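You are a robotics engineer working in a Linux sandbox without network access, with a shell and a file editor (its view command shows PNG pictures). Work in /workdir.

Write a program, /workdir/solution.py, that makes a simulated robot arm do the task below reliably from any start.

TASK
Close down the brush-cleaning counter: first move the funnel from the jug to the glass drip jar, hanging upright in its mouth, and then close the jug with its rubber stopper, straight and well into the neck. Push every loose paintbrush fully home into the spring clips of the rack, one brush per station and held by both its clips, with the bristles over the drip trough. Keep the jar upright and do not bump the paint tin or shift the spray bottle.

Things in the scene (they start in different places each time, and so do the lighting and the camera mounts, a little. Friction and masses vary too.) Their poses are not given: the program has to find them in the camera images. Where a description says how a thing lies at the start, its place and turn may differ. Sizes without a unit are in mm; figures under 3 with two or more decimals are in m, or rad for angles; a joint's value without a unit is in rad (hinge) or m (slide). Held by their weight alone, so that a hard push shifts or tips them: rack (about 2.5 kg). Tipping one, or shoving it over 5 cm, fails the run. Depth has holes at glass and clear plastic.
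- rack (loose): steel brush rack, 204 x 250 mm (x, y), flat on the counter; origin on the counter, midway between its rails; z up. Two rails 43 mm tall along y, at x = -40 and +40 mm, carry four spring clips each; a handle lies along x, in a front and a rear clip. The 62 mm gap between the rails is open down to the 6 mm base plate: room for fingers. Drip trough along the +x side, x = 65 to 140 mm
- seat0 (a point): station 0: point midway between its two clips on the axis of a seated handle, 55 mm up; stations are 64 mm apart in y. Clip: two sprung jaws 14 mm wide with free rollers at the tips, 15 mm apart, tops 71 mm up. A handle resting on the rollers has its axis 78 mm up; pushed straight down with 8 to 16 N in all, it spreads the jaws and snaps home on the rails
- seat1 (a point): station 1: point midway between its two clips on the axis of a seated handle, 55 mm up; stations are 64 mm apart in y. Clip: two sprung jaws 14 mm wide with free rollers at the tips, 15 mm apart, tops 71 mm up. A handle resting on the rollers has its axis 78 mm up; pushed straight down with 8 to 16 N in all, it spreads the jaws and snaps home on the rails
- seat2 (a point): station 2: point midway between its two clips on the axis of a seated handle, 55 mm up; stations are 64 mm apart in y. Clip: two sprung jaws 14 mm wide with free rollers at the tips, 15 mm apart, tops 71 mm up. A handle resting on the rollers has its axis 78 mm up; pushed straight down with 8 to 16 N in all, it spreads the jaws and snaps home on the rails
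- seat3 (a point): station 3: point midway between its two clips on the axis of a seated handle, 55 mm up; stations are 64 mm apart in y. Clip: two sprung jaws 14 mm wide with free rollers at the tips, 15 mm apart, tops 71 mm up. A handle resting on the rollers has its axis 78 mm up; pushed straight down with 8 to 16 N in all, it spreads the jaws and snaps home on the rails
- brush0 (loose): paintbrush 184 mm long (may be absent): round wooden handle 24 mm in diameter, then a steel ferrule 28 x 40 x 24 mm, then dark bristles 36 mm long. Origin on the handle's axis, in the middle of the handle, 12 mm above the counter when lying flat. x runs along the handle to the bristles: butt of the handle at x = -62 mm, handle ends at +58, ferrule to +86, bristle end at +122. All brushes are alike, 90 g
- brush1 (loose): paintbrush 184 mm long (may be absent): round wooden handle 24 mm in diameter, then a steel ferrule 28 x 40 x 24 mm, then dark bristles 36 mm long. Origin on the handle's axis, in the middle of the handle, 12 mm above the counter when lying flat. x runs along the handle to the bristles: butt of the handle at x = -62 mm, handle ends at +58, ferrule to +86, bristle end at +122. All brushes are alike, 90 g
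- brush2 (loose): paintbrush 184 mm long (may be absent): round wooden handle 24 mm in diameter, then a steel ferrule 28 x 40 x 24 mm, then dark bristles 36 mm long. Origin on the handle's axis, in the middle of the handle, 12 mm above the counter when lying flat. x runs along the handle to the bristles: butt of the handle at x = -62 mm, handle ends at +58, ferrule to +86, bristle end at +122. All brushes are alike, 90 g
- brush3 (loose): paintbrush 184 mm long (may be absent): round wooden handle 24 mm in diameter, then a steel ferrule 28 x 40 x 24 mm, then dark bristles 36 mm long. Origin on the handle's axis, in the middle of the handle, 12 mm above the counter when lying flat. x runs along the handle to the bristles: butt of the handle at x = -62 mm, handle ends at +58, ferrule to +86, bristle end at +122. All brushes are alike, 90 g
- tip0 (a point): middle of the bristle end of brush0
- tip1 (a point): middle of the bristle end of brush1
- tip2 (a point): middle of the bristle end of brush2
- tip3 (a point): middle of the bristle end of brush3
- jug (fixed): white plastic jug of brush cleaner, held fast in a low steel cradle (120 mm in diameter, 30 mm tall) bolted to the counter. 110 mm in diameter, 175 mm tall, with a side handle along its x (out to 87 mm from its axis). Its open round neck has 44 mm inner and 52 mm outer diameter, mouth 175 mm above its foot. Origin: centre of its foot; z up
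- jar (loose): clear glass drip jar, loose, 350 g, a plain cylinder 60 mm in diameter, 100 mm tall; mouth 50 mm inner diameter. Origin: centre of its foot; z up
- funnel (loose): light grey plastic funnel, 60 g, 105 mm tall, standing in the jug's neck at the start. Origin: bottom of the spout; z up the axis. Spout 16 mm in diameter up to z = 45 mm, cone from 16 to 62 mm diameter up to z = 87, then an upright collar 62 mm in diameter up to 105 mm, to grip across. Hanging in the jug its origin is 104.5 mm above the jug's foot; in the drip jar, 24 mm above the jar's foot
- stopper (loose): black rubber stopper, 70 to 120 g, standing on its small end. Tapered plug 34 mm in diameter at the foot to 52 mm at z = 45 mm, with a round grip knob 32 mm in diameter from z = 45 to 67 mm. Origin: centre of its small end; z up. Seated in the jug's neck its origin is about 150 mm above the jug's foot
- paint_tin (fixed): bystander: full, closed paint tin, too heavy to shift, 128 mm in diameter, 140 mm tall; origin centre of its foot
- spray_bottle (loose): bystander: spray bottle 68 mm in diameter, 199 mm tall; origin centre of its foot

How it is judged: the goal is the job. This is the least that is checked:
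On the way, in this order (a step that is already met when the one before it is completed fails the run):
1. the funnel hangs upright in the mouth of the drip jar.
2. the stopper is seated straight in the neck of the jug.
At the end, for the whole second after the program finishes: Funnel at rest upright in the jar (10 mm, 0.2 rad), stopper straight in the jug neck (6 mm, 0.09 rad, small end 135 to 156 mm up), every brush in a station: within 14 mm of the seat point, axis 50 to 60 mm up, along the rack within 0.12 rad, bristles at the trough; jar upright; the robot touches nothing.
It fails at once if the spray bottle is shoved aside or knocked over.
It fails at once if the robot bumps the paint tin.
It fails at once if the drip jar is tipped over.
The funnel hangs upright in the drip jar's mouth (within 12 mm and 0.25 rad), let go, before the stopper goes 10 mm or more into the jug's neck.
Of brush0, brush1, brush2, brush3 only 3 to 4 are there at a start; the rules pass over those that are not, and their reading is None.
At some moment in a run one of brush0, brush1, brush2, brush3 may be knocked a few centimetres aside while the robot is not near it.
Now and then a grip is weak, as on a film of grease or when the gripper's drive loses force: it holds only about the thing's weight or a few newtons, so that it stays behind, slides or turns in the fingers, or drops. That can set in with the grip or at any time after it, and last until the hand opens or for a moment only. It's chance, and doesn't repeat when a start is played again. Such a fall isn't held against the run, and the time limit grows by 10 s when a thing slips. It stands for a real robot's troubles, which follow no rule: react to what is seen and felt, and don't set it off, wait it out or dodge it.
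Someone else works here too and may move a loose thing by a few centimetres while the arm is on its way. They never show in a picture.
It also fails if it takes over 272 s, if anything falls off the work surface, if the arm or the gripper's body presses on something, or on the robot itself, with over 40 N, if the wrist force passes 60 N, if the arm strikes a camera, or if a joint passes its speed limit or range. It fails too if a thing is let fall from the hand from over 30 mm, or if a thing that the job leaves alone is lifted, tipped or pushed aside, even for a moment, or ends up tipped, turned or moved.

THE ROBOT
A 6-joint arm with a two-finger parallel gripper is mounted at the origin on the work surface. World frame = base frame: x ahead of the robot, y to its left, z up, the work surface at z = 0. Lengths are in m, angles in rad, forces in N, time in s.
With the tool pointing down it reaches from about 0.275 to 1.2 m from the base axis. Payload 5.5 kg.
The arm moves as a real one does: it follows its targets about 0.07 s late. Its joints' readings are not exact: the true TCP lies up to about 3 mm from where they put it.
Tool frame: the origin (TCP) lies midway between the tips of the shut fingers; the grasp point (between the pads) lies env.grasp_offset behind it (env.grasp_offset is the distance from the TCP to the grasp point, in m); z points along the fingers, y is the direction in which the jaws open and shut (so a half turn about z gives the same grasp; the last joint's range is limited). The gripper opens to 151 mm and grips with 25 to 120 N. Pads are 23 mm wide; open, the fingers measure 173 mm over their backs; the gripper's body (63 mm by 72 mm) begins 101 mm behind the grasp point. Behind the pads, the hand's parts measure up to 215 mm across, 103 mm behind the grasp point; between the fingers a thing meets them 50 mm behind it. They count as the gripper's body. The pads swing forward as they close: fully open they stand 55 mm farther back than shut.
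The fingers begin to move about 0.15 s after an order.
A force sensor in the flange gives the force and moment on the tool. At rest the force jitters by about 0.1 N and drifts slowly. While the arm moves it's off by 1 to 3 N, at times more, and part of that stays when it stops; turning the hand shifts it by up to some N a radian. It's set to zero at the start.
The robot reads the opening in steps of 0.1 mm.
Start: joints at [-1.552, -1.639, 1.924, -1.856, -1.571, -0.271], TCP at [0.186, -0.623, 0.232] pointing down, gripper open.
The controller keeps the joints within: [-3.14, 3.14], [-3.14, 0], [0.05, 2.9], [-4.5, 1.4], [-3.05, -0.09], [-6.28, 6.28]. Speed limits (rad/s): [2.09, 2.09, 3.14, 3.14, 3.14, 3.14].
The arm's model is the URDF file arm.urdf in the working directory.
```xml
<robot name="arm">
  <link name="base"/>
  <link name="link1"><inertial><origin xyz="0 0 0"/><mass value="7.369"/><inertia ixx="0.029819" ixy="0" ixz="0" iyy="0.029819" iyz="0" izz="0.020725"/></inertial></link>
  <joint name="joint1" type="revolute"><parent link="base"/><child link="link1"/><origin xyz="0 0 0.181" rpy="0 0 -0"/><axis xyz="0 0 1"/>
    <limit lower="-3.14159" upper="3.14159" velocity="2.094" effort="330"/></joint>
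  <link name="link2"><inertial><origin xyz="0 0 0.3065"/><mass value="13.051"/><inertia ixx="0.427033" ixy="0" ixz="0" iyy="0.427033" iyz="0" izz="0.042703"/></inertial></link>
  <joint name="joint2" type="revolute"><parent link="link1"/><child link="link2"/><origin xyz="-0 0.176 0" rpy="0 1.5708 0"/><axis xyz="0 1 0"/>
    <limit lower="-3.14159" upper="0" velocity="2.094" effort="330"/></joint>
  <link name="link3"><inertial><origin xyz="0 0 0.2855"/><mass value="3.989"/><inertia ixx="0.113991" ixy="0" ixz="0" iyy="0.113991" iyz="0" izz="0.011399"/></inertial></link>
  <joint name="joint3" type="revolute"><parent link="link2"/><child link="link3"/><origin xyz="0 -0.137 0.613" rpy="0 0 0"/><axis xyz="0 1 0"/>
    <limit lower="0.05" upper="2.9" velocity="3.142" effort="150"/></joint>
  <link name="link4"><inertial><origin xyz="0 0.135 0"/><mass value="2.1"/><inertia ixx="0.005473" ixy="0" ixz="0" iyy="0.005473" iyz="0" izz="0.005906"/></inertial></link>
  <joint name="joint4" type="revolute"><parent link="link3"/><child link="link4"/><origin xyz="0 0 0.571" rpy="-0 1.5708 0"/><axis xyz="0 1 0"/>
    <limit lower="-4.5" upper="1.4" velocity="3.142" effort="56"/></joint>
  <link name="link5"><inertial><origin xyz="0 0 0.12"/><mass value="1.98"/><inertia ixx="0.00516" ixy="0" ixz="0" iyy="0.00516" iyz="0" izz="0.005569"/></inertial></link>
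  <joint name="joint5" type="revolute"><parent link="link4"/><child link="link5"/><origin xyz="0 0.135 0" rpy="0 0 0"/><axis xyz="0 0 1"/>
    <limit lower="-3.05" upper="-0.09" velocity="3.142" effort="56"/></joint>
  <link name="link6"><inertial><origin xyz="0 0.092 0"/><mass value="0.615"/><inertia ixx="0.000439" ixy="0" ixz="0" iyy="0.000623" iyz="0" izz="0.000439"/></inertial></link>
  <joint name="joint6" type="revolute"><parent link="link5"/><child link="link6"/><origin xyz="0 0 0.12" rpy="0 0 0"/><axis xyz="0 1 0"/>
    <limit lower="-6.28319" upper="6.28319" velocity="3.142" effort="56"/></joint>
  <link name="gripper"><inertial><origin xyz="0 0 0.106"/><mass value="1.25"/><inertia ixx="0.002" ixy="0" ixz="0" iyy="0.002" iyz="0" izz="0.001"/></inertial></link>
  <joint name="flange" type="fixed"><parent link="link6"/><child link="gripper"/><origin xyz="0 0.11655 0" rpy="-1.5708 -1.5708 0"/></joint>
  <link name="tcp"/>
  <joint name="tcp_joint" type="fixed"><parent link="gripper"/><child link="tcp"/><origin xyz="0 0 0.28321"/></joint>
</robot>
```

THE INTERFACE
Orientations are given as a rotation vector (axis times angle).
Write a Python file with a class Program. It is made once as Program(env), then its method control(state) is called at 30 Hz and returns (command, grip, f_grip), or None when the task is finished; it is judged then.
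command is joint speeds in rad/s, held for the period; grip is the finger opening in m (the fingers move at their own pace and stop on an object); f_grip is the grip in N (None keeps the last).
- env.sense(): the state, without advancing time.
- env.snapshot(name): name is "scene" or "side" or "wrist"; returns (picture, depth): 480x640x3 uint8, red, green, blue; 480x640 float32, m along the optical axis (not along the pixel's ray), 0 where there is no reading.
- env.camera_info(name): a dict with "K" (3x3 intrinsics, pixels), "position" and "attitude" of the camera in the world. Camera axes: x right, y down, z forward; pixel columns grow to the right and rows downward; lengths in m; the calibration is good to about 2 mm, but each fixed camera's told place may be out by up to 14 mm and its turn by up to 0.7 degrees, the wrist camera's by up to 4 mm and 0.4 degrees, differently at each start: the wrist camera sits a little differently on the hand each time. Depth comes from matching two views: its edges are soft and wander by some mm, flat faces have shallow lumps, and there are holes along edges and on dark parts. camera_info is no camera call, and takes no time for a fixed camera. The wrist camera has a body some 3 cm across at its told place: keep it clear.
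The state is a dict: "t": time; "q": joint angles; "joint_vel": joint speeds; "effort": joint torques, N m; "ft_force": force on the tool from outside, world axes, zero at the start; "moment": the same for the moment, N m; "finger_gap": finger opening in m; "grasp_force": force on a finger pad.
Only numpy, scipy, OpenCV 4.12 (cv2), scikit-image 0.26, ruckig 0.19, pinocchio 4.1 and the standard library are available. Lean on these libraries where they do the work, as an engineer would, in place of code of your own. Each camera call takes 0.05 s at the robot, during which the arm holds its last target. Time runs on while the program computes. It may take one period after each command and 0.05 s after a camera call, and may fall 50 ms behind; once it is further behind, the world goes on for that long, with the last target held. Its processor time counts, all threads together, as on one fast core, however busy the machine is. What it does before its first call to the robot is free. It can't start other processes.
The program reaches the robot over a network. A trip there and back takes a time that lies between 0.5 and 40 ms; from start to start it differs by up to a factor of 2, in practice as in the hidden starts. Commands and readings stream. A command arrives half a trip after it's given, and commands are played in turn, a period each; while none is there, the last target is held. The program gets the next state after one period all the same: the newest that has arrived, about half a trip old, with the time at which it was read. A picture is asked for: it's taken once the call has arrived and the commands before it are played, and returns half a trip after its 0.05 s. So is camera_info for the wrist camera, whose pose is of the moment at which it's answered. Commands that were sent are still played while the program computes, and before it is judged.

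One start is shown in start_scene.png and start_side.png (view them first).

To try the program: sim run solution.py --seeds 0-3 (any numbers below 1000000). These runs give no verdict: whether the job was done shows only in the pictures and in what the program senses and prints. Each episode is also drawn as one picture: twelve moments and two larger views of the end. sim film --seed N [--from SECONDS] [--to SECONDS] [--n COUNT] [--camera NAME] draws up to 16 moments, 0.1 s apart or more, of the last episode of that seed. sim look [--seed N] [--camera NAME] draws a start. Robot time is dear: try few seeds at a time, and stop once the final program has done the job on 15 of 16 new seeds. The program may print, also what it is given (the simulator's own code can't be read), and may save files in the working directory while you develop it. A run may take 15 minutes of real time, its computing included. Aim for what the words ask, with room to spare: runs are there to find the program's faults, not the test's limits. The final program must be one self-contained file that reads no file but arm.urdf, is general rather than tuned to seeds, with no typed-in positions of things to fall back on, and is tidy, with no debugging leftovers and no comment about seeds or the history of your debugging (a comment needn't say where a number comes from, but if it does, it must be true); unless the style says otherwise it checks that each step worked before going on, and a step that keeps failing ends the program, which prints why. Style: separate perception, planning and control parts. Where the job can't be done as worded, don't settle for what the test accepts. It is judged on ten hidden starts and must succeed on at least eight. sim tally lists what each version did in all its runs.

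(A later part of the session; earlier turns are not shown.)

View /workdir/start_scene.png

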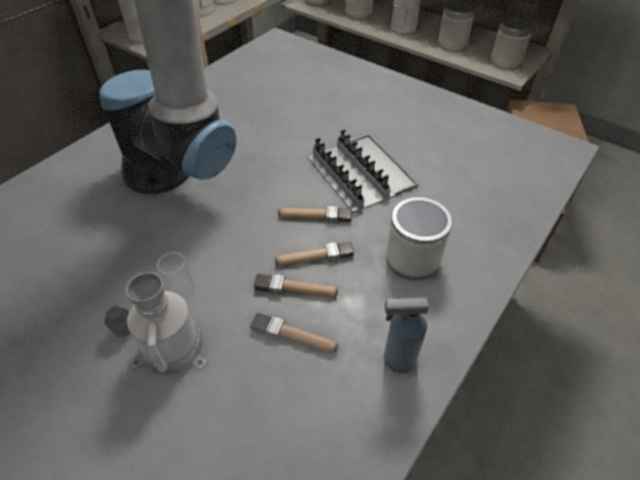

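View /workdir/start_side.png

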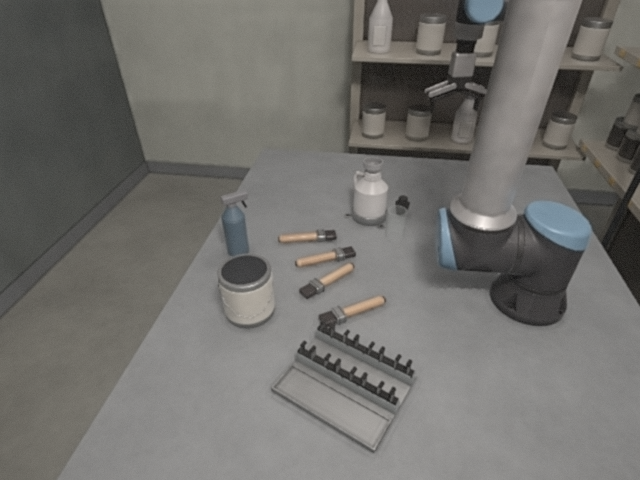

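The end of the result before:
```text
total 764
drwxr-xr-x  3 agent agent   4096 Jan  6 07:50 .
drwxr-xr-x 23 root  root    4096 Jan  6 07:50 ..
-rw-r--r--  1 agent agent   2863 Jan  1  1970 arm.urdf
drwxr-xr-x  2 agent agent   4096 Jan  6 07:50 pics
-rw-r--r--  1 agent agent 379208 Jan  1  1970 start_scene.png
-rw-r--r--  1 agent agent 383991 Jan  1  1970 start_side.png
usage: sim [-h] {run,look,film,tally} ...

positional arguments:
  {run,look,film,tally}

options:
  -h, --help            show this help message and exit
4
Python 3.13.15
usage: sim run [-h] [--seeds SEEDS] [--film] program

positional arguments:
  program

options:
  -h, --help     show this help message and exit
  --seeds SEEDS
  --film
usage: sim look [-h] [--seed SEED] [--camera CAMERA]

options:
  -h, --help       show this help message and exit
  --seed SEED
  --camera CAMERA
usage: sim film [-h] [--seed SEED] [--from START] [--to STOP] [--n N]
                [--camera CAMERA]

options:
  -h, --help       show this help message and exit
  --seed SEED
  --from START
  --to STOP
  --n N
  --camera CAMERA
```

```bash
cd /workdir; for s in 1 2 3 4 5 6; do sim look --seed $s; done; ls pics; sim tally
cat > probe.py <<'E'
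import numpy as np, pickle, time, os
class Program:
    def __init__(s, env):
        s.env=env
    def control(s, st):
        e=s.env
        print(st, e.grasp_offset, [a for a in dir(e) if not a.startswith('_')])
        d={}
        for n in ['scene','side','wrist']:
            d[n]=(e.snapshot(n), e.camera_info(n)); print(n,d[n][1], e.sense()['t'])
        d['st']=st
        os.makedirs('data',exist_ok=True)
        pickle.dump(d,open('data/p_%d.pkl'%int(time.time()*1000),'wb'))
        return None
E
time sim run probe.py --seeds 0-1; ls data pics
```

```text
picture: /workdir/pics/look_1.png
picture: /workdir/pics/look_2.png
picture: /workdir/pics/look_3.png
picture: /workdir/pics/look_4.png
picture: /workdir/pics/look_5.png
picture: /workdir/pics/look_6.png
look_1.png
look_2.png
look_3.png
look_4.png
look_5.png
look_6.png
no runs yet
seed 0: ran (1.49 s)
  peaks (forces smoothed over 0.04 s; joint_speed as a share of its limit): {'wrist_N': 0.04, 'joint_speed': 0.0}
  printed:
    {'t': 0.0, 'q': array([-1.55200151, -1.6387006 ,  1.92420273, -1.8562995 , -1.57079918,
           -0.27100374]), 'joint_vel': array([ 0.00127074, -0.00063446, -0.00214847, -0.00142432, -0.00171189,
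           -0.00011992]), 'effort': array([ 3.28434751e-02, -4.07390103e+01, -4.71581314e+01, -4.56798209e+00,
           -4.34650729e-04,  1.57357144e-02]), 'ft_force': array([0., 0., 0.]), 'moment': array([-4.15993141e-05, -5.85315640e-04,  3.54063518e-04]), 'grasp_force': 0.0, 'finger_gap': 0.15079199999999998} 0.018 ['Unreachable', 'camera_info', 'grasp_offset', 'sense', 'snapshot']
    scene {'K': array([[487.05957179,   0.        , 324.55816867],
           [  0.        , 487.05957179, 243.302279  ],
           [  0.        ,   0.        ,   1.        ]]), 'position': array([ 0.97037367, -0.56139493,  0.93311152]), 'attitude': array([-2.34460676, -0.77344055,  0.27788314])} 0.0583
    side {'K': array([[421.14950572,   0.        , 325.73682971],
           [  0.        , 421.14950572, 249.72170642],
           [  0.        ,   0.        ,   1.        ]]), 'position': array([0.42920701, 0.87368023, 0.78928837]), 'attitude': array([-0.25628257,  2.76705272, -1.33879069])} 0.1167
    wrist {'K': array([[375.30440191,   0.        , 316.98762903],
           [  0.        , 375.30440191, 234.69503091],
           [  0.        ,   0.        ,   1.        ]]), 'position': array([ 0.22700402, -0.70853986,  0.45557155]), 'attitude': array([ 0.43933534, -3.01090029, -0.54031955])} 0.1917
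seed 1: ran (1.49 s)
  peaks (forces smoothed over 0.04 s; joint_speed as a share of its limit): {'wrist_N': 0.04, 'joint_speed': 0.0}
  printed:
    {'t': 0.0, 'q': array([-1.55199971, -1.63869896,  1.92420022, -1.85630129, -1.57079868,
           -0.27099899]), 'joint_vel': array([-0.00040425,  0.00054629, -0.00179122, -0.00051704,  0.00294908,
            0.00199354]), 'effort': array([ 4.13756223e-02, -4.07906042e+01, -4.71386581e+01, -4.56213903e+00,
            4.30432725e-02,  3.66371415e-02]), 'ft_force': array([0., 0., 0.]), 'moment': array([0.00678414, 0.0045225 , 0.00255634]), 'grasp_force': 0.0, 'finger_gap': 0.15079199999999998} 0.018 ['Unreachable', 'camera_info', 'grasp_offset', 'sense', 'snapshot']
    scene {'K': array([[487.05957179,   0.        , 324.55816867],
           [  0.        , 487.05957179, 243.302279  ],
           [  0.        ,   0.        ,   1.        ]]), 'position': array([ 0.97662801, -0.58047191,  0.88707527]), 'attitude': array([-2.31370554, -0.75187899,  0.27323715])} 0.0583
    side {'K': array([[421.14950572,   0.        , 325.73682971],
           [  0.        , 421.14950572, 249.72170642],
           [  0.        ,   0.        ,   1.        ]]), 'position': array([0.42899689, 0.88717753, 0.80466812]), 'attitude': array([-0.18537306,  2.7604073 , -1.32573334])} 0.125
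    wrist {'K': array([[375.30440191,   0.        , 316.98762903],
           [  0.        , 375.30440191, 234.69503091],
           [  0.        ,   0.        ,   1.        ]]), 'position': array([ 0.22700299, -0.70854001,  0.45557113]), 'attitude': array([ 0.43933534, -3.01090029, -0.54031955])} 0.1917
2 run
data:
p_1799221919858.pkl
p_1799221920455.pkl

pics:
look_1.png
look_2.png
look_3.png
look_4.png
look_5.png
look_6.png

real	0m6.159s
user	0m0.027s
sys	0m0.004s
```

```bash
cd /workdir; python -c "
import cv2,numpy as np
im=[cv2.imread(f'pics/look_{i}.png') for i in range(1,7)]
print(im[0].shape)
cv2.imwrite('pics/m.png',np.vstack([np.hstack(im[0:3]),np.hstack(im[3:6])]))
import pickle,glob
d=pickle.load(open(sorted(glob.glob('data/p_*'))[0],'rb'))
r=[];r2=[]
for n in ['scene','side','wrist']:
  (c,z),i=d[n]
  r.append(c[:,:,::-1]); v=cv2.applyColorMap(np.clip(z/2*255,0,255).astype('u1'),cv2.COLORMAP_TURBO);v[z==0]=0;r2.append(v)
cv2.imwrite('pics/m2.png',np.vstack([np.hstack(r),np.hstack(r2)]))
"; python -c "import matplotlib"; pip list 2>/dev/null
```

View /workdir/pics/m.png

View /workdir/pics/m2.png

```text
(480, 640, 3)
Traceback (most recent call last):
  File "<string>", line 1, in <module>
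    import matplotlib
ModuleNotFoundError: No module named 'matplotlib'
```

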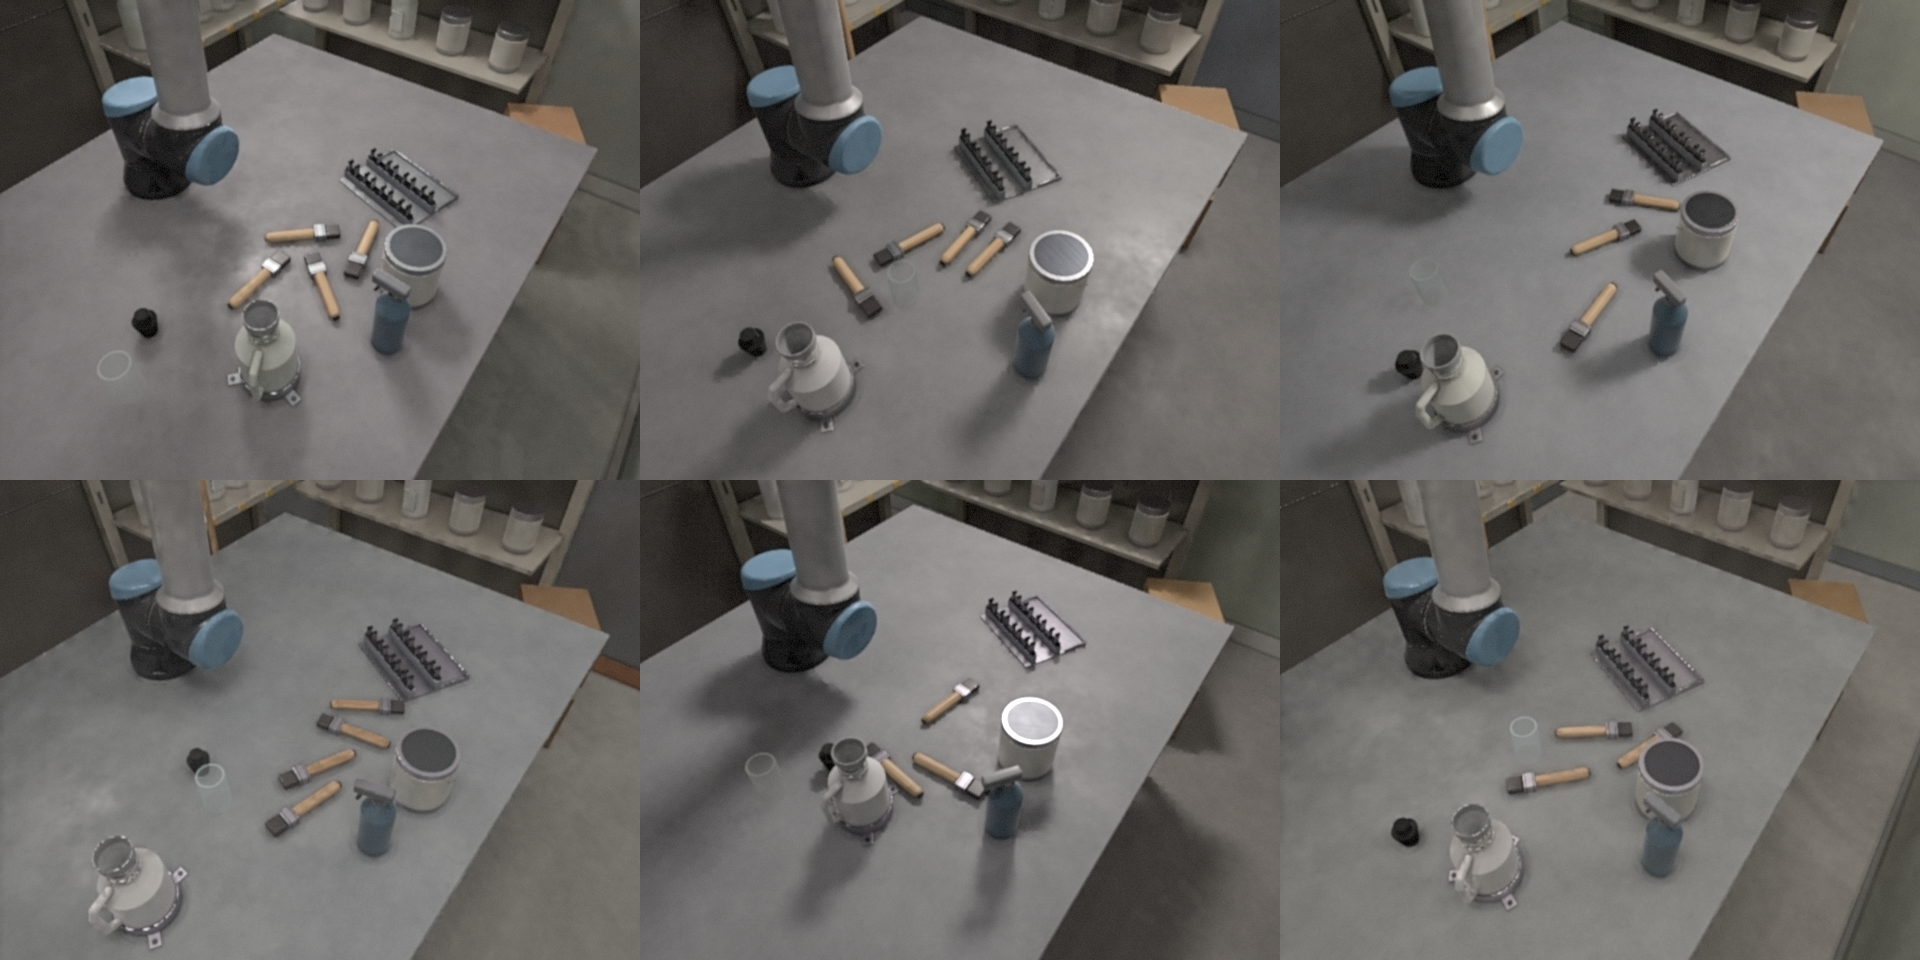

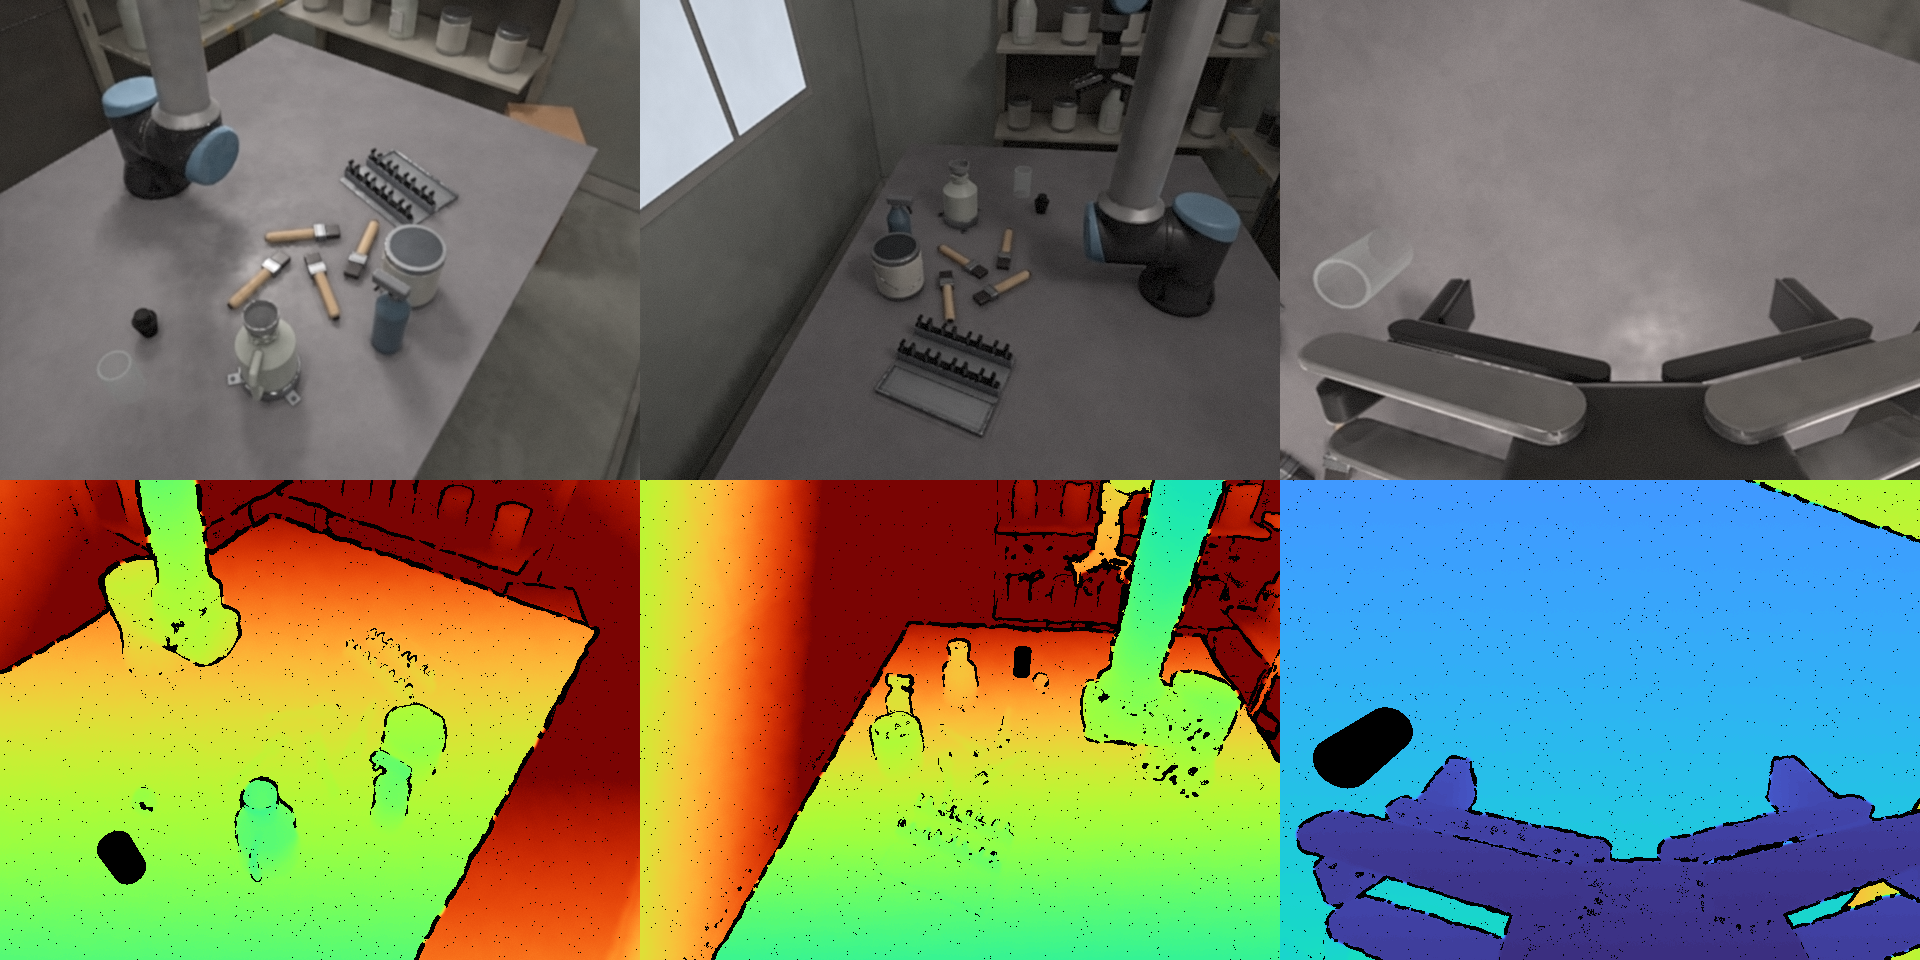

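```bash
cd /workdir; cat > an0.py <<'E'
import cv2,numpy as np,pickle,glob,pinocchio as pin
from scipy.spatial.transform import Rotation as Ro
np.set_printoptions(precision=4,suppress=True)
m=pin.buildModelFromUrdf('arm.urdf');da=m.createData()
rows=[]
for f in sorted(glob.glob('data/p_*')):
  d=pickle.load(open(f,'rb'))
  pin.framesForwardKinematics(m,da,d['st']['q']);T=da.oMf[m.getFrameId('tcp')]
  i=d['wrist'][1];R=Ro.from_rotvec(i['attitude']).as_matrix()
  print(T, T.rotation.T@(i['position']-T.translation), T.rotation.T@R)
  r=[]
  for n in ['scene','side','wrist']:
    (c,z),i=d[n];K=i['K'];R=Ro.from_rotvec(i['attitude']).as_matrix()
    v,u=np.mgrid[:480,:640]
    P=np.stack([(u-K[0,2])/K[0,0]*z,(v-K[1,2])/K[0,0]*z,z],-1)@R.T+i['position']
    k=(z>0)&(abs(P[...,2])<.03)&(P[...,0]>0.1)&(P[...,0]<.85)&(abs(P[...,1])<.8)
    for it in range(4):
      A=np.c_[P[k][:,:2],np.ones(k.sum())];co=np.linalg.lstsq(A,P[k][:,2],rcond=None)[0]
      h=P[...,2]-P[...,:2]@co[:2]-co[2];s=h[k].std();k&=abs(h)<3*s
    print(n,co,s)
    v=cv2.applyColorMap(np.clip((h+.01)/.04*255,0,255).astype('u1'),cv2.COLORMAP_TURBO);v[z==0]=0;r.append(v)
  rows.append(np.hstack(r))
cv2.imwrite('pics/m2.png',np.vstack(rows))
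E
python an0.py
```

View /workdir/pics/m2.png

```text
  R =
     0.28576    -0.958301 -5.93923e-06
   -0.958301     -0.28576  2.55151e-06
-4.14231e-06  4.96245e-06           -1
  p =  0.185739 -0.622913  0.232009
 [ 0.0938 -0.0151 -0.2236] [[ 0.     -0.9376 -0.3477]
 [ 1.     -0.      0.0002]
 [-0.0002 -0.3477  0.9376]]
scene [ 0.0023  0.006  -0.0075] 0.002427560780058242
side [-0.0046 -0.0023 -0.0001] 0.002504790862247887
wrist [-0.0013  0.0023  0.0034] 0.0009035828059972138
  R =
    0.285763      -0.9583 -6.49591e-06
     -0.9583    -0.285763  5.18651e-06
-6.82653e-06  4.74292e-06           -1
  p =  0.185737 -0.622912  0.232009
 [ 0.0938 -0.0151 -0.2236] [[ 0.     -0.9376 -0.3477]
 [ 1.     -0.      0.0002]
 [-0.0002 -0.3477  0.9376]]
scene [-0.0075  0.0084  0.0201] 0.002381170359862332
side [-0.0089  0.0051 -0.0064] 0.0024806115809682017
wrist [0.0028 0.0029 0.0029] 0.0009112054644503886
```

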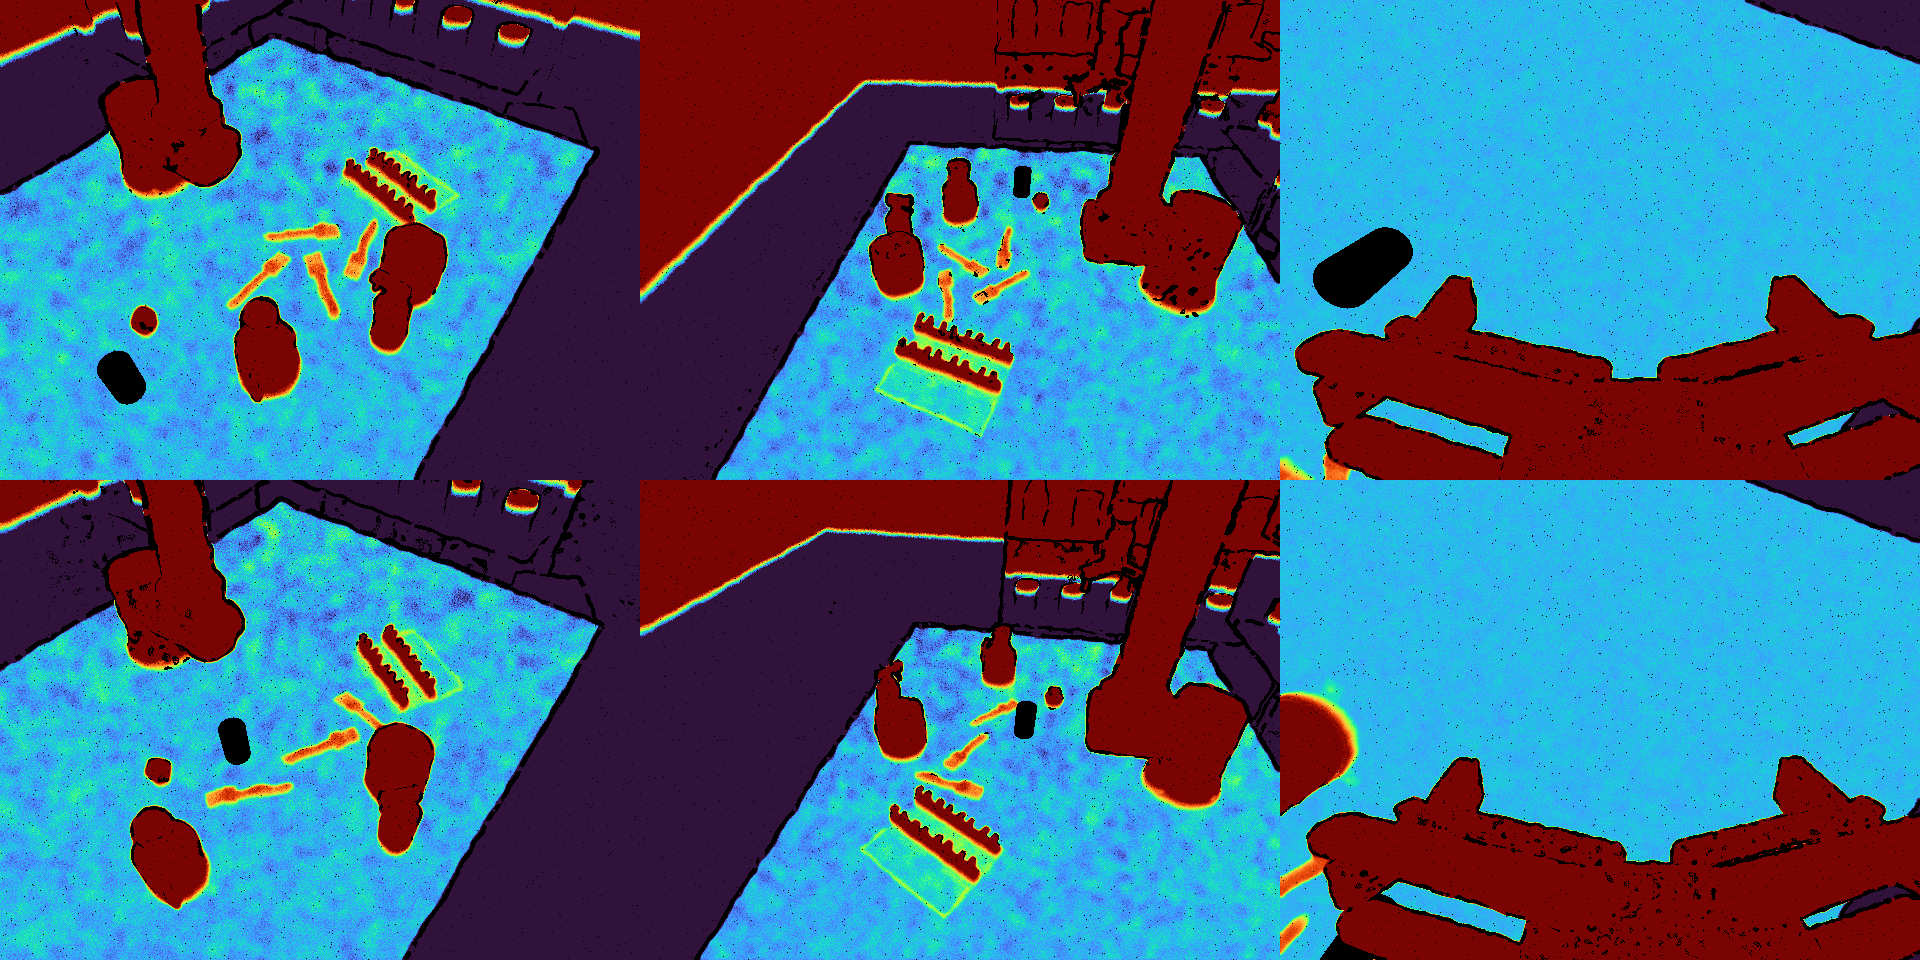

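```bash
cd /workdir; mkdir -p src; cat > probe2.py <<'E'
import numpy as np, pickle, time, os, pinocchio as pin
from ruckig import Ruckig, InputParameter, Trajectory
DT=1/30
def down(yaw):
    c,s=np.cos(yaw),np.sin(yaw); return np.array([[c,s,0],[s,-c,0],[0,0,-1.]])
class Program:
    def __init__(s, env):
        s.env=env; s.m=pin.buildModelFromUrdf('arm.urdf'); s.d=s.m.createData(); s.f=s.m.getFrameId('tcp'); s.g=s.run(); s.grip=.151; s.log=[]; s.pics=[]
    def fk(s,q):
        pin.framesForwardKinematics(s.m,s.d,q); return s.d.oMf[s.f].copy()
    def ik(s,p,R,q):
        q=q.copy()
        for i in range(100):
            T=s.fk(q); e=np.r_[p-T.translation,pin.log3(R@T.rotation.T)]
            if abs(e).max()<1e-6: break
            J=pin.computeFrameJacobian(s.m,s.d,q,s.f,pin.LOCAL_WORLD_ALIGNED); dq=np.linalg.solve(J,e); q+=dq*min(1,.3/abs(dq).max())
        return q
    def go(s,p,yaw):
        q1=s.ik(np.array(p),down(yaw),s.q)
        i=InputParameter(6); i.current_position=s.q; i.target_position=q1; i.max_velocity=[1,1,1.2,1.5,1.5,2]; i.max_acceleration=[2,2,2,3,3,4]; i.max_jerk=[10]*6
        tr=Trajectory(6); Ruckig(6).calculate(i,tr)
        for t in np.arange(DT,tr.duration+13*DT,DT):
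            q=np.array(tr.at_time(min(t,tr.duration))[0]); v=(q-s.q)/DT; s.q=q; yield v,s.grip,None
    def snap(s,n='wrist'):
        s.pics.append((n,s.env.snapshot(n),s.env.camera_info(n),s.env.sense()))
    def run(s):
        s.q=s.st['q'].copy()
        for n in ['scene','side','wrist']: s.snap(n)
        for p,y in [((.4,-.3,.28),0),((.45,0,.28),0),((.4,.3,.28),0),((.4,.3,.16),0),((.55,.35,.16),3.14/2)]:
            yield from s.go(p,y); s.snap()
        for g in [.09,.05,.024,0]:
            s.grip=g
            for i in range(30): yield np.zeros(6),g,None
            s.snap()
        pickle.dump((s.pics,s.log),open('data/s_%d.pkl'%int(time.time()*1000),'wb'))
    def control(s, st):
        s.st=st
        if hasattr(s,'q'): s.log.append((st,s.q.copy(),s.grip))
        return next(s.g,None)
E
time sim run probe2.py --seeds 1-3
cat > an1.py <<'E'
import cv2,numpy as np,pickle,glob
np.set_printoptions(precision=4,suppress=True,linewidth=170)
fs=sorted(glob.glob('data/s_*'))
pics,log=pickle.load(open(fs[0],'rb'))
for st,q,g in log[::4]: print('%.2f'%st['t'],(st['q']-q)*1000, st['ft_force'].round(2),g,st['finger_gap'],st['grasp_force'])
r=[p[1][0][:,:,::-1] for p in pics[3:]]
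cv2.imwrite('pics/m.png',np.vstack([np.hstack(r[i:i+3]) for i in (0,3,6)]))
E
python an1.py
```

View /workdir/pics/m.png

```text
seed 1: ran (14.96 s, 0.06 s of it while the program computed)
  peaks (forces smoothed over 0.04 s; joint_speed as a share of its limit): {'wrist_N': 2.84, 'joint_speed': 0.57}
seed 2: ran (14.9 s)
  peaks (forces smoothed over 0.04 s; joint_speed as a share of its limit): {'wrist_N': 2.83, 'joint_speed': 0.57}
seed 3: ran (14.92 s)
  peaks (forces smoothed over 0.04 s; joint_speed as a share of its limit): {'wrist_N': 2.84, 'joint_speed': 0.57}; upsets: ['jar was moved 25 mm at 1.1 s']
seed 1 drawn, picture: /workdir/pics/film_5_1.png
seed 2 drawn, picture: /workdir/pics/film_5_2.png
seed 3 drawn, picture: /workdir/pics/film_5_3.png
3 run
0.23 [-0.0627  0.0615 -0.0626 -0.0588 -0.0026  0.0571] [-0.07 -0.12 -0.16] 0.151 0.15079199999999998 0.0
0.36 [-5.8969  5.9326 -5.4173 -5.4796 -0.0524  5.7846] [-0.82 -1.37  0.05] 0.151 0.15079199999999998 0.0
0.49 [-22.9238  18.9311  -9.0294 -10.0808  -0.1437  23.8537] [-2.11 -1.1  -0.67] 0.151 0.15079199999999998 0.0
0.62 [-41.5874  22.1123  -9.1331 -10.2683  -0.1359  51.521 ] [-1.47  0.39 -0.23] 0.151 0.15079199999999998 0.0
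0.76 [-51.4982  21.8186  -9.2558 -10.2976  -0.0406  71.275 ] [ 0.91  1.12 -2.01] 0.151 0.15079199999999998 0.0
0.89 [-52.1281  21.6717  -9.2266 -10.2755   0.0365  78.3627] [1.96 1.13 0.2 ] 0.151 0.15079199999999998 0.0
1.02 [-51.4379  21.6391  -9.2128 -10.2693   0.0441  72.6897] [1.65 2.42 0.17] 0.151 0.15079199999999998 0.0
1.16 [-42.3469  21.5696  -9.1771 -10.2444   0.1039  54.2574] [ 1.83  3.58 -1.4 ] 0.151 0.15079199999999998 0.0
1.29 [-23.9104  18.8791  -9.1704 -10.2097   0.1523  26.5624] [2.72 5.99 1.9 ] 0.151 0.15079199999999998 0.0
1.43 [-6.4173  6.3451 -6.0632 -6.1129  0.1265  7.1641] [3.1  7.64 0.13] 0.151 0.15079199999999998 0.0
1.56 [ 0.1708 -0.2211 -0.0558 -0.1868  0.0456  0.3337] [1.55 5.61 0.09] 0.151 0.15079199999999998 0.0
1.69 [ 0.1257 -0.1359  0.054  -0.0013 -0.0015  0.0042] [1.83 4.9  0.07] 0.151 0.15079199999999998 0.0
1.82 [ 0.0151 -0.0248  0.0052  0.0029 -0.0004 -0.0006] [1.74 5.02 0.  ] 0.151 0.15079199999999998 0.0
2.03 [-0.0599  0.0599 -0.0613 -0.0627  0.0006 -0.0589] [2.01 4.92 0.19] 0.151 0.15079199999999998 0.0
2.17 [-5.8783  4.7367 -3.1687 -2.4149 -0.0399 -5.7817] [ 1.59  4.02 -0.54] 0.151 0.15079199999999998 0.0
2.30 [-22.7459   6.6758  -3.5165  -2.653   -0.1086 -23.8395] [1.16 3.96 0.01] 0.151 0.15079199999999998 0.0
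2.43 [-42.0258   6.613   -3.5407  -2.6762  -0.1128 -45.8879] [ 0.02  2.42 -0.1 ] 0.151 0.15079199999999998 0.0
2.57 [-59.2969   6.5912  -3.5527  -2.6927  -0.0883 -56.5841] [ 1.61  3.67 -1.07] 0.151 0.15079199999999998 0.0
2.70 [-65.6537   6.5224  -3.5392  -2.6802  -0.0114 -57.7483] [2.09 3.54 0.92] 0.151 0.15079199999999998 0.0
2.83 [-59.1173   6.4119  -3.513   -2.6438   0.0701 -56.8023] [2.56 5.64 0.47] 0.151 0.15079199999999998 0.0
2.97 [-41.687    6.2992  -3.476   -2.6013   0.1264 -46.4374] [1.25 6.53 0.28] 0.151 0.15079199999999998 0.0
3.10 [-22.3791   6.2513  -3.4568  -2.5827   0.1248 -24.4109] [ 1.52  6.35 -0.3 ] 0.151 0.15079199999999998 0.0
3.23 [-5.5597  4.4314 -3.1612 -2.484   0.1033 -6.1891] [ 2.08  6.33 -0.5 ] 0.151 0.15079199999999998 0.0
3.37 [ 0.1895 -0.0685 -0.0797 -0.1915  0.0322 -0.2393] [0.97 5.42 0.05] 0.151 0.15079199999999998 0.0
3.50 [ 0.1021 -0.0768  0.0278  0.0013 -0.0005 -0.0052] [1.49 5.26 0.03] 0.151 0.15079199999999998 0.0
3.63 [ 0.0145 -0.0109  0.0033  0.0016 -0.0024 -0.0005] [1.68 5.21 0.19] 0.151 0.15079199999999998 0.0
3.84 [-0.0587 -0.0607  0.0599  0.062   0.0003 -0.0626] [1.53 5.05 0.2 ] 0.151 0.15079199999999998 0.0
3.98 [-5.808  -4.4104  3.0066  2.326  -0.0367 -5.7866] [ 0.36  4.8  -0.35] 0.151 0.15079199999999998 0.0
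4.11 [-22.6844  -5.9829   3.2332   2.412   -0.1033 -23.8504] [ 2.14  3.67 -0.4 ] 0.151 0.15079199999999998 0.0
4.24 [-42.0101  -5.8518   3.2193   2.4067  -0.1171 -47.0935] [ 1.88  3.03 -0.26] 0.151 0.15079199999999998 0.0
4.38 [-60.5868  -5.8155   3.2023   2.3871  -0.1108 -59.3733] [2.9  2.88 1.29] 0.151 0.15079199999999998 0.0
4.51 [-70.408   -5.8556   3.2018   2.3873  -0.0516 -61.1648] [2.45 4.88 0.23] 0.151 0.15079199999999998 0.0
4.64 [-67.3511  -5.9524   3.2188   2.4135   0.0284 -61.1512] [3.69 5.03 0.44] 0.151 0.15079199999999998 0.0
4.78 [-52.0915  -6.0677   3.2543   2.4583   0.1009 -55.7135] [1.85 6.02 0.44] 0.151 0.15079199999999998 0.0
4.91 [-32.7768  -6.1364   3.2844   2.4885   0.1221 -37.9845] [ 0.65  5.99 -0.43] 0.151 0.15079199999999998 0.0
5.04 [-13.7221  -6.1169   3.3036   2.5023   0.1191 -14.5956] [0.33 6.67 0.4 ] 0.151 0.15079199999999998 0.0
5.17 [-1.4567 -1.7461  1.5123  1.3171  0.0765 -1.9834] [1.5  5.7  0.25] 0.151 0.15079199999999998 0.0
5.31 [ 0.1802  0.0575 -0.0441  0.006   0.0081 -0.0341] [1.51 5.41 0.28] 0.151 0.15079199999999998 0.0
5.44 [ 0.0411  0.0199 -0.009   0.0013  0.0005  0.0011] [1.67 5.25 0.54] 0.151 0.15079199999999998 0.0
5.58 [ 0.0049  0.001  -0.0001  0.0004  0.0001 -0.0022] [1.41 5.14 0.32] 0.151 0.15079199999999998 0.0
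5.78 [ 0.0048 -1.5161 -1.5404  1.4821 -0.0019 -0.0019] [1.5  5.15 0.6 ] 0.151 0.15079199999999998 0.0
5.92 [  0.0293  -5.7087 -13.3761  13.0459  -0.0027  -0.0009] [0.86 5.61 1.84] 0.151 0.15079199999999998 0.0
6.05 [ -0.0003  -5.8045 -23.0722  30.4407  -0.0008   0.0004] [2.18 4.48 1.65] 0.151 0.15079199999999998 0.0
6.18 [ -0.0052  -5.657  -23.532   37.0548   0.0001  -0.0027] [1.51 5.21 0.34] 0.151 0.15079199999999998 0.0
6.32 [ -0.0089  -5.6368 -22.6612  30.7581  -0.0045  -0.0027] [ 1.43  5.45 -0.13] 0.151 0.15079199999999998 0.0
6.45 [  0.0039  -5.5478 -12.4515  13.5492  -0.0019  -0.0002] [ 2.04  5.07 -1.18] 0.151 0.15079199999999998 0.0
6.58 [-0.0097 -1.3922 -0.9271  1.8505 -0.0012 -0.0002] [ 1.39  5.31 -0.94] 0.151 0.15079199999999998 0.0
6.72 [-0.012   0.1258  0.2077  0.0434  0.0006  0.    ] [1.76 5.13 0.43] 0.151 0.15079199999999998 0.0
6.85 [-0.0022  0.0271  0.0138  0.0014 -0.0016 -0.001 ] [1.87 5.39 0.51] 0.151 0.15079199999999998 0.0
6.98 [ 0.0008  0.0038 -0.0023 -0.0001 -0.0006 -0.0031] [1.84 5.31 0.19] 0.151 0.15079199999999998 0.0
7.19 [-0.3056 -1.5062  1.5201  1.2628 -0.0053  1.4082] [1.23 5.23 0.3 ] 0.151 0.15079199999999998 0.0
7.33 [ -0.2898 -11.0173   9.8909   2.4835  -0.0013  13.2248] [-0.11  4.3   0.23] 0.151 0.15079199999999998 0.0
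7.46 [ -0.3178 -14.4572  11.4071   2.391   -0.0008  37.6683] [1.26 5.02 0.83] 0.151 0.15079199999999998 0.0
7.59 [ -0.3583 -14.3184  11.3321   2.393    0.0011  73.2298] [ 0.88  5.43 -0.42] 0.151 0.15079199999999998 0.0
7.72 [ -0.3642 -14.2692  11.3221   2.3929  -0.0013 104.8458] [1.12 5.64 0.58] 0.151 0.15079199999999998 0.0
7.86 [ -0.3631 -14.2611  11.3224   2.394    0.0013 124.038 ] [-0.47  6.71 -0.35] 0.151 0.15079199999999998 0.0
7.99 [ -0.3635 -14.2621  11.3216   2.3942  -0.0005 130.4796] [-1.11  7.7   1.45] 0.151 0.15079199999999998 0.0
8.12 [ -0.3657 -14.2583  11.32     2.3927  -0.0046 124.1613] [-0.83  7.7   0.01] 0.151 0.15079199999999998 0.0
8.26 [ -0.3671 -14.2605  11.3225   2.39    -0.0013 105.0804] [-3.25  7.15 -0.02] 0.151 0.15079199999999998 0.0
8.39 [ -0.3644 -14.2615  11.3236   2.3921  -0.0006  73.3807] [-3.51  7.61  0.33] 0.151 0.15079199999999998 0.0
8.53 [ -0.3647 -14.2583  11.3218   2.392   -0.0024  37.9349] [-4.18  7.83 -0.45] 0.151 0.15079199999999998 0.0
8.66 [ -0.3841 -10.7338   9.5869   2.3969  -0.0019  13.3986] [-4.26  7.75 -0.67] 0.151 0.15079199999999998 0.0
8.79 [-0.4016 -1.2262  1.313   0.9937 -0.0032  1.5959] [-3.02  8.27 -0.08] 0.151 0.15079199999999998 0.0
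8.93 [-0.0269  0.1732 -0.0988  0.0026  0.0022  0.0263] [-4.64  7.57  0.27] 0.151 0.15079199999999998 0.0
9.06 [-0.0007  0.0341 -0.0122  0.0018  0.0005  0.001 ] [-4.55  7.55  0.25] 0.151 0.15079199999999998 0.0
9.19 [-0.0016  0.0046 -0.0019 -0.0011 -0.0013 -0.0003] [-4.39  7.54  0.32] 0.151 0.15079199999999998 0.0
9.40 [ 0.0029 -0.001  -0.0007  0.0039 -0.0009 -0.0024] [-4.31  7.51  0.17] 0.09 0.15079199999999998 0.0
9.53 [-0.0002 -0.0055 -0.0122 -0.0027  0.0007 -0.0014] [-4.49  7.46  0.18] 0.09 0.143685 0.0
9.67 [ 0.0007 -0.0022  0.0017  0.0035 -0.0003 -0.0038] [-4.34  7.64  0.15] 0.09 0.12566 0.0
9.80 [ 0.0013  0.0005  0.0026  0.0049 -0.0007  0.0008] [-4.51  7.53  0.35] 0.09 0.101661 0.0
9.93 [ 0.0008  0.0033  0.0058  0.0034  0.0008 -0.0035] [-4.17  7.79  0.34] 0.09 0.09002199999999999 0.0
10.07 [-0.0014  0.0012 -0.0028  0.0011 -0.0019 -0.001 ] [-4.42  7.71  0.12] 0.09 0.09002199999999999 0.0
10.20 [-0.0025  0.002   0.0008  0.0018 -0.0001 -0.002 ] [-4.29  7.36  0.36] 0.09 0.09002199999999999 0.0
10.41 [ 0.002  -0.0004 -0.0011  0.0011 -0.0003 -0.0008] [-4.39  7.72  0.42] 0.05 0.09002199999999999 0.0
10.54 [-0.0008  0.0012 -0.005   0.0014 -0.0042  0.0004] [-4.4   7.43  0.17] 0.05 0.089404 0.0
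10.68 [-0.0017 -0.0015  0.0002  0.0064 -0.0023  0.0027] [-4.38  7.54  0.04] 0.05 0.06901 0.0
10.81 [ 0.0019  0.0001  0.0049  0.0052  0.0006 -0.004 ] [-4.53  7.42  0.17] 0.05 0.050263999999999996 0.0
10.94 [ 0.0024  0.0006 -0.0022  0.0018  0.0008 -0.0035] [-4.38  7.51  0.44] 0.05 0.049955 0.0
11.07 [-0.0009 -0.0023  0.0003  0.001  -0.001  -0.0014] [-4.26  7.38  0.2 ] 0.05 0.049955 0.0
11.21 [-0.0012 -0.0008  0.0027  0.0008  0.0012 -0.0042] [-4.36  7.43  0.39] 0.05 0.049955 0.0
11.34 [-0.0028 -0.003  -0.0011  0.0024 -0.0028 -0.0014] [-4.45  7.37  0.05] 0.05 0.049955 0.0
11.55 [-0.0033 -0.0027 -0.0019  0.001  -0.0013  0.    ] [-4.12  7.59  0.25] 0.024 0.049955 0.0
11.68 [ 0.0005 -0.003  -0.0055 -0.0003  0.0001 -0.0006] [-4.21  7.3  -0.01] 0.024 0.039654999999999996 0.0
11.82 [ 0.0024  0.0012  0.0011  0.0052 -0.0046  0.0003] [-4.3   7.33  0.12] 0.024 0.024102 0.0
11.95 [-0.0024  0.0001  0.0016  0.0009 -0.0038  0.0015] [-4.51  7.33  0.22] 0.024 0.023999 0.0
12.08 [-0.0014 -0.001   0.0023  0.0008 -0.0024 -0.0013] [-4.23  7.22  0.19] 0.024 0.023999 0.0
12.22 [-0.0001 -0.0014 -0.0011  0.0015 -0.0009 -0.003 ] [-4.15  7.43  0.15] 0.024 0.023999 0.0
12.35 [-0.0018 -0.0027 -0.0007  0.0009 -0.0021  0.0008] [-4.2   7.25  0.27] 0.024 0.023999 0.0
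12.56 [-0.0022 -0.0026  0.0006  0.002  -0.0017 -0.001 ] [-4.15  7.4   0.1 ] 0 0.023999 0.0
12.69 [ 0.0019 -0.0006 -0.0013  0.0044 -0.0001 -0.002 ] [-4.39  7.61  0.53] 0 0.023381 0.0
12.82 [ 0.0023  0.0015  0.0006  0.002  -0.0023 -0.0008] [-4.43  7.66  0.26] 0 0.002987 0.0
12.96 [-0.0013  0.0007  0.0002  0.0004 -0.0026  0.0012] [-4.29  7.36  0.31] 0 0.0 0.0
13.09 [ 0.0002 -0.0024  0.0004  0.0017 -0.0005 -0.0006] [-4.16  7.54  0.11] 0 0.0 0.0
13.22 [-0.001  -0.0001  0.0009  0.0016 -0.0024 -0.0017] [-4.39  7.4   0.1 ] 0 0.0 0.0
13.36 [-0.0018  0.0002 -0.0006  0.003  -0.001  -0.0007] [-4.31  7.35  0.33] 0 -0.0 0.0
13.49 [-0.0027 -0.0005 -0.0019  0.001  -0.0018 -0.0028] [-4.24  7.48  0.17] 0 0.0 0.0

real	0m35.248s
user	0m0.032s
sys	0m0.000s
```

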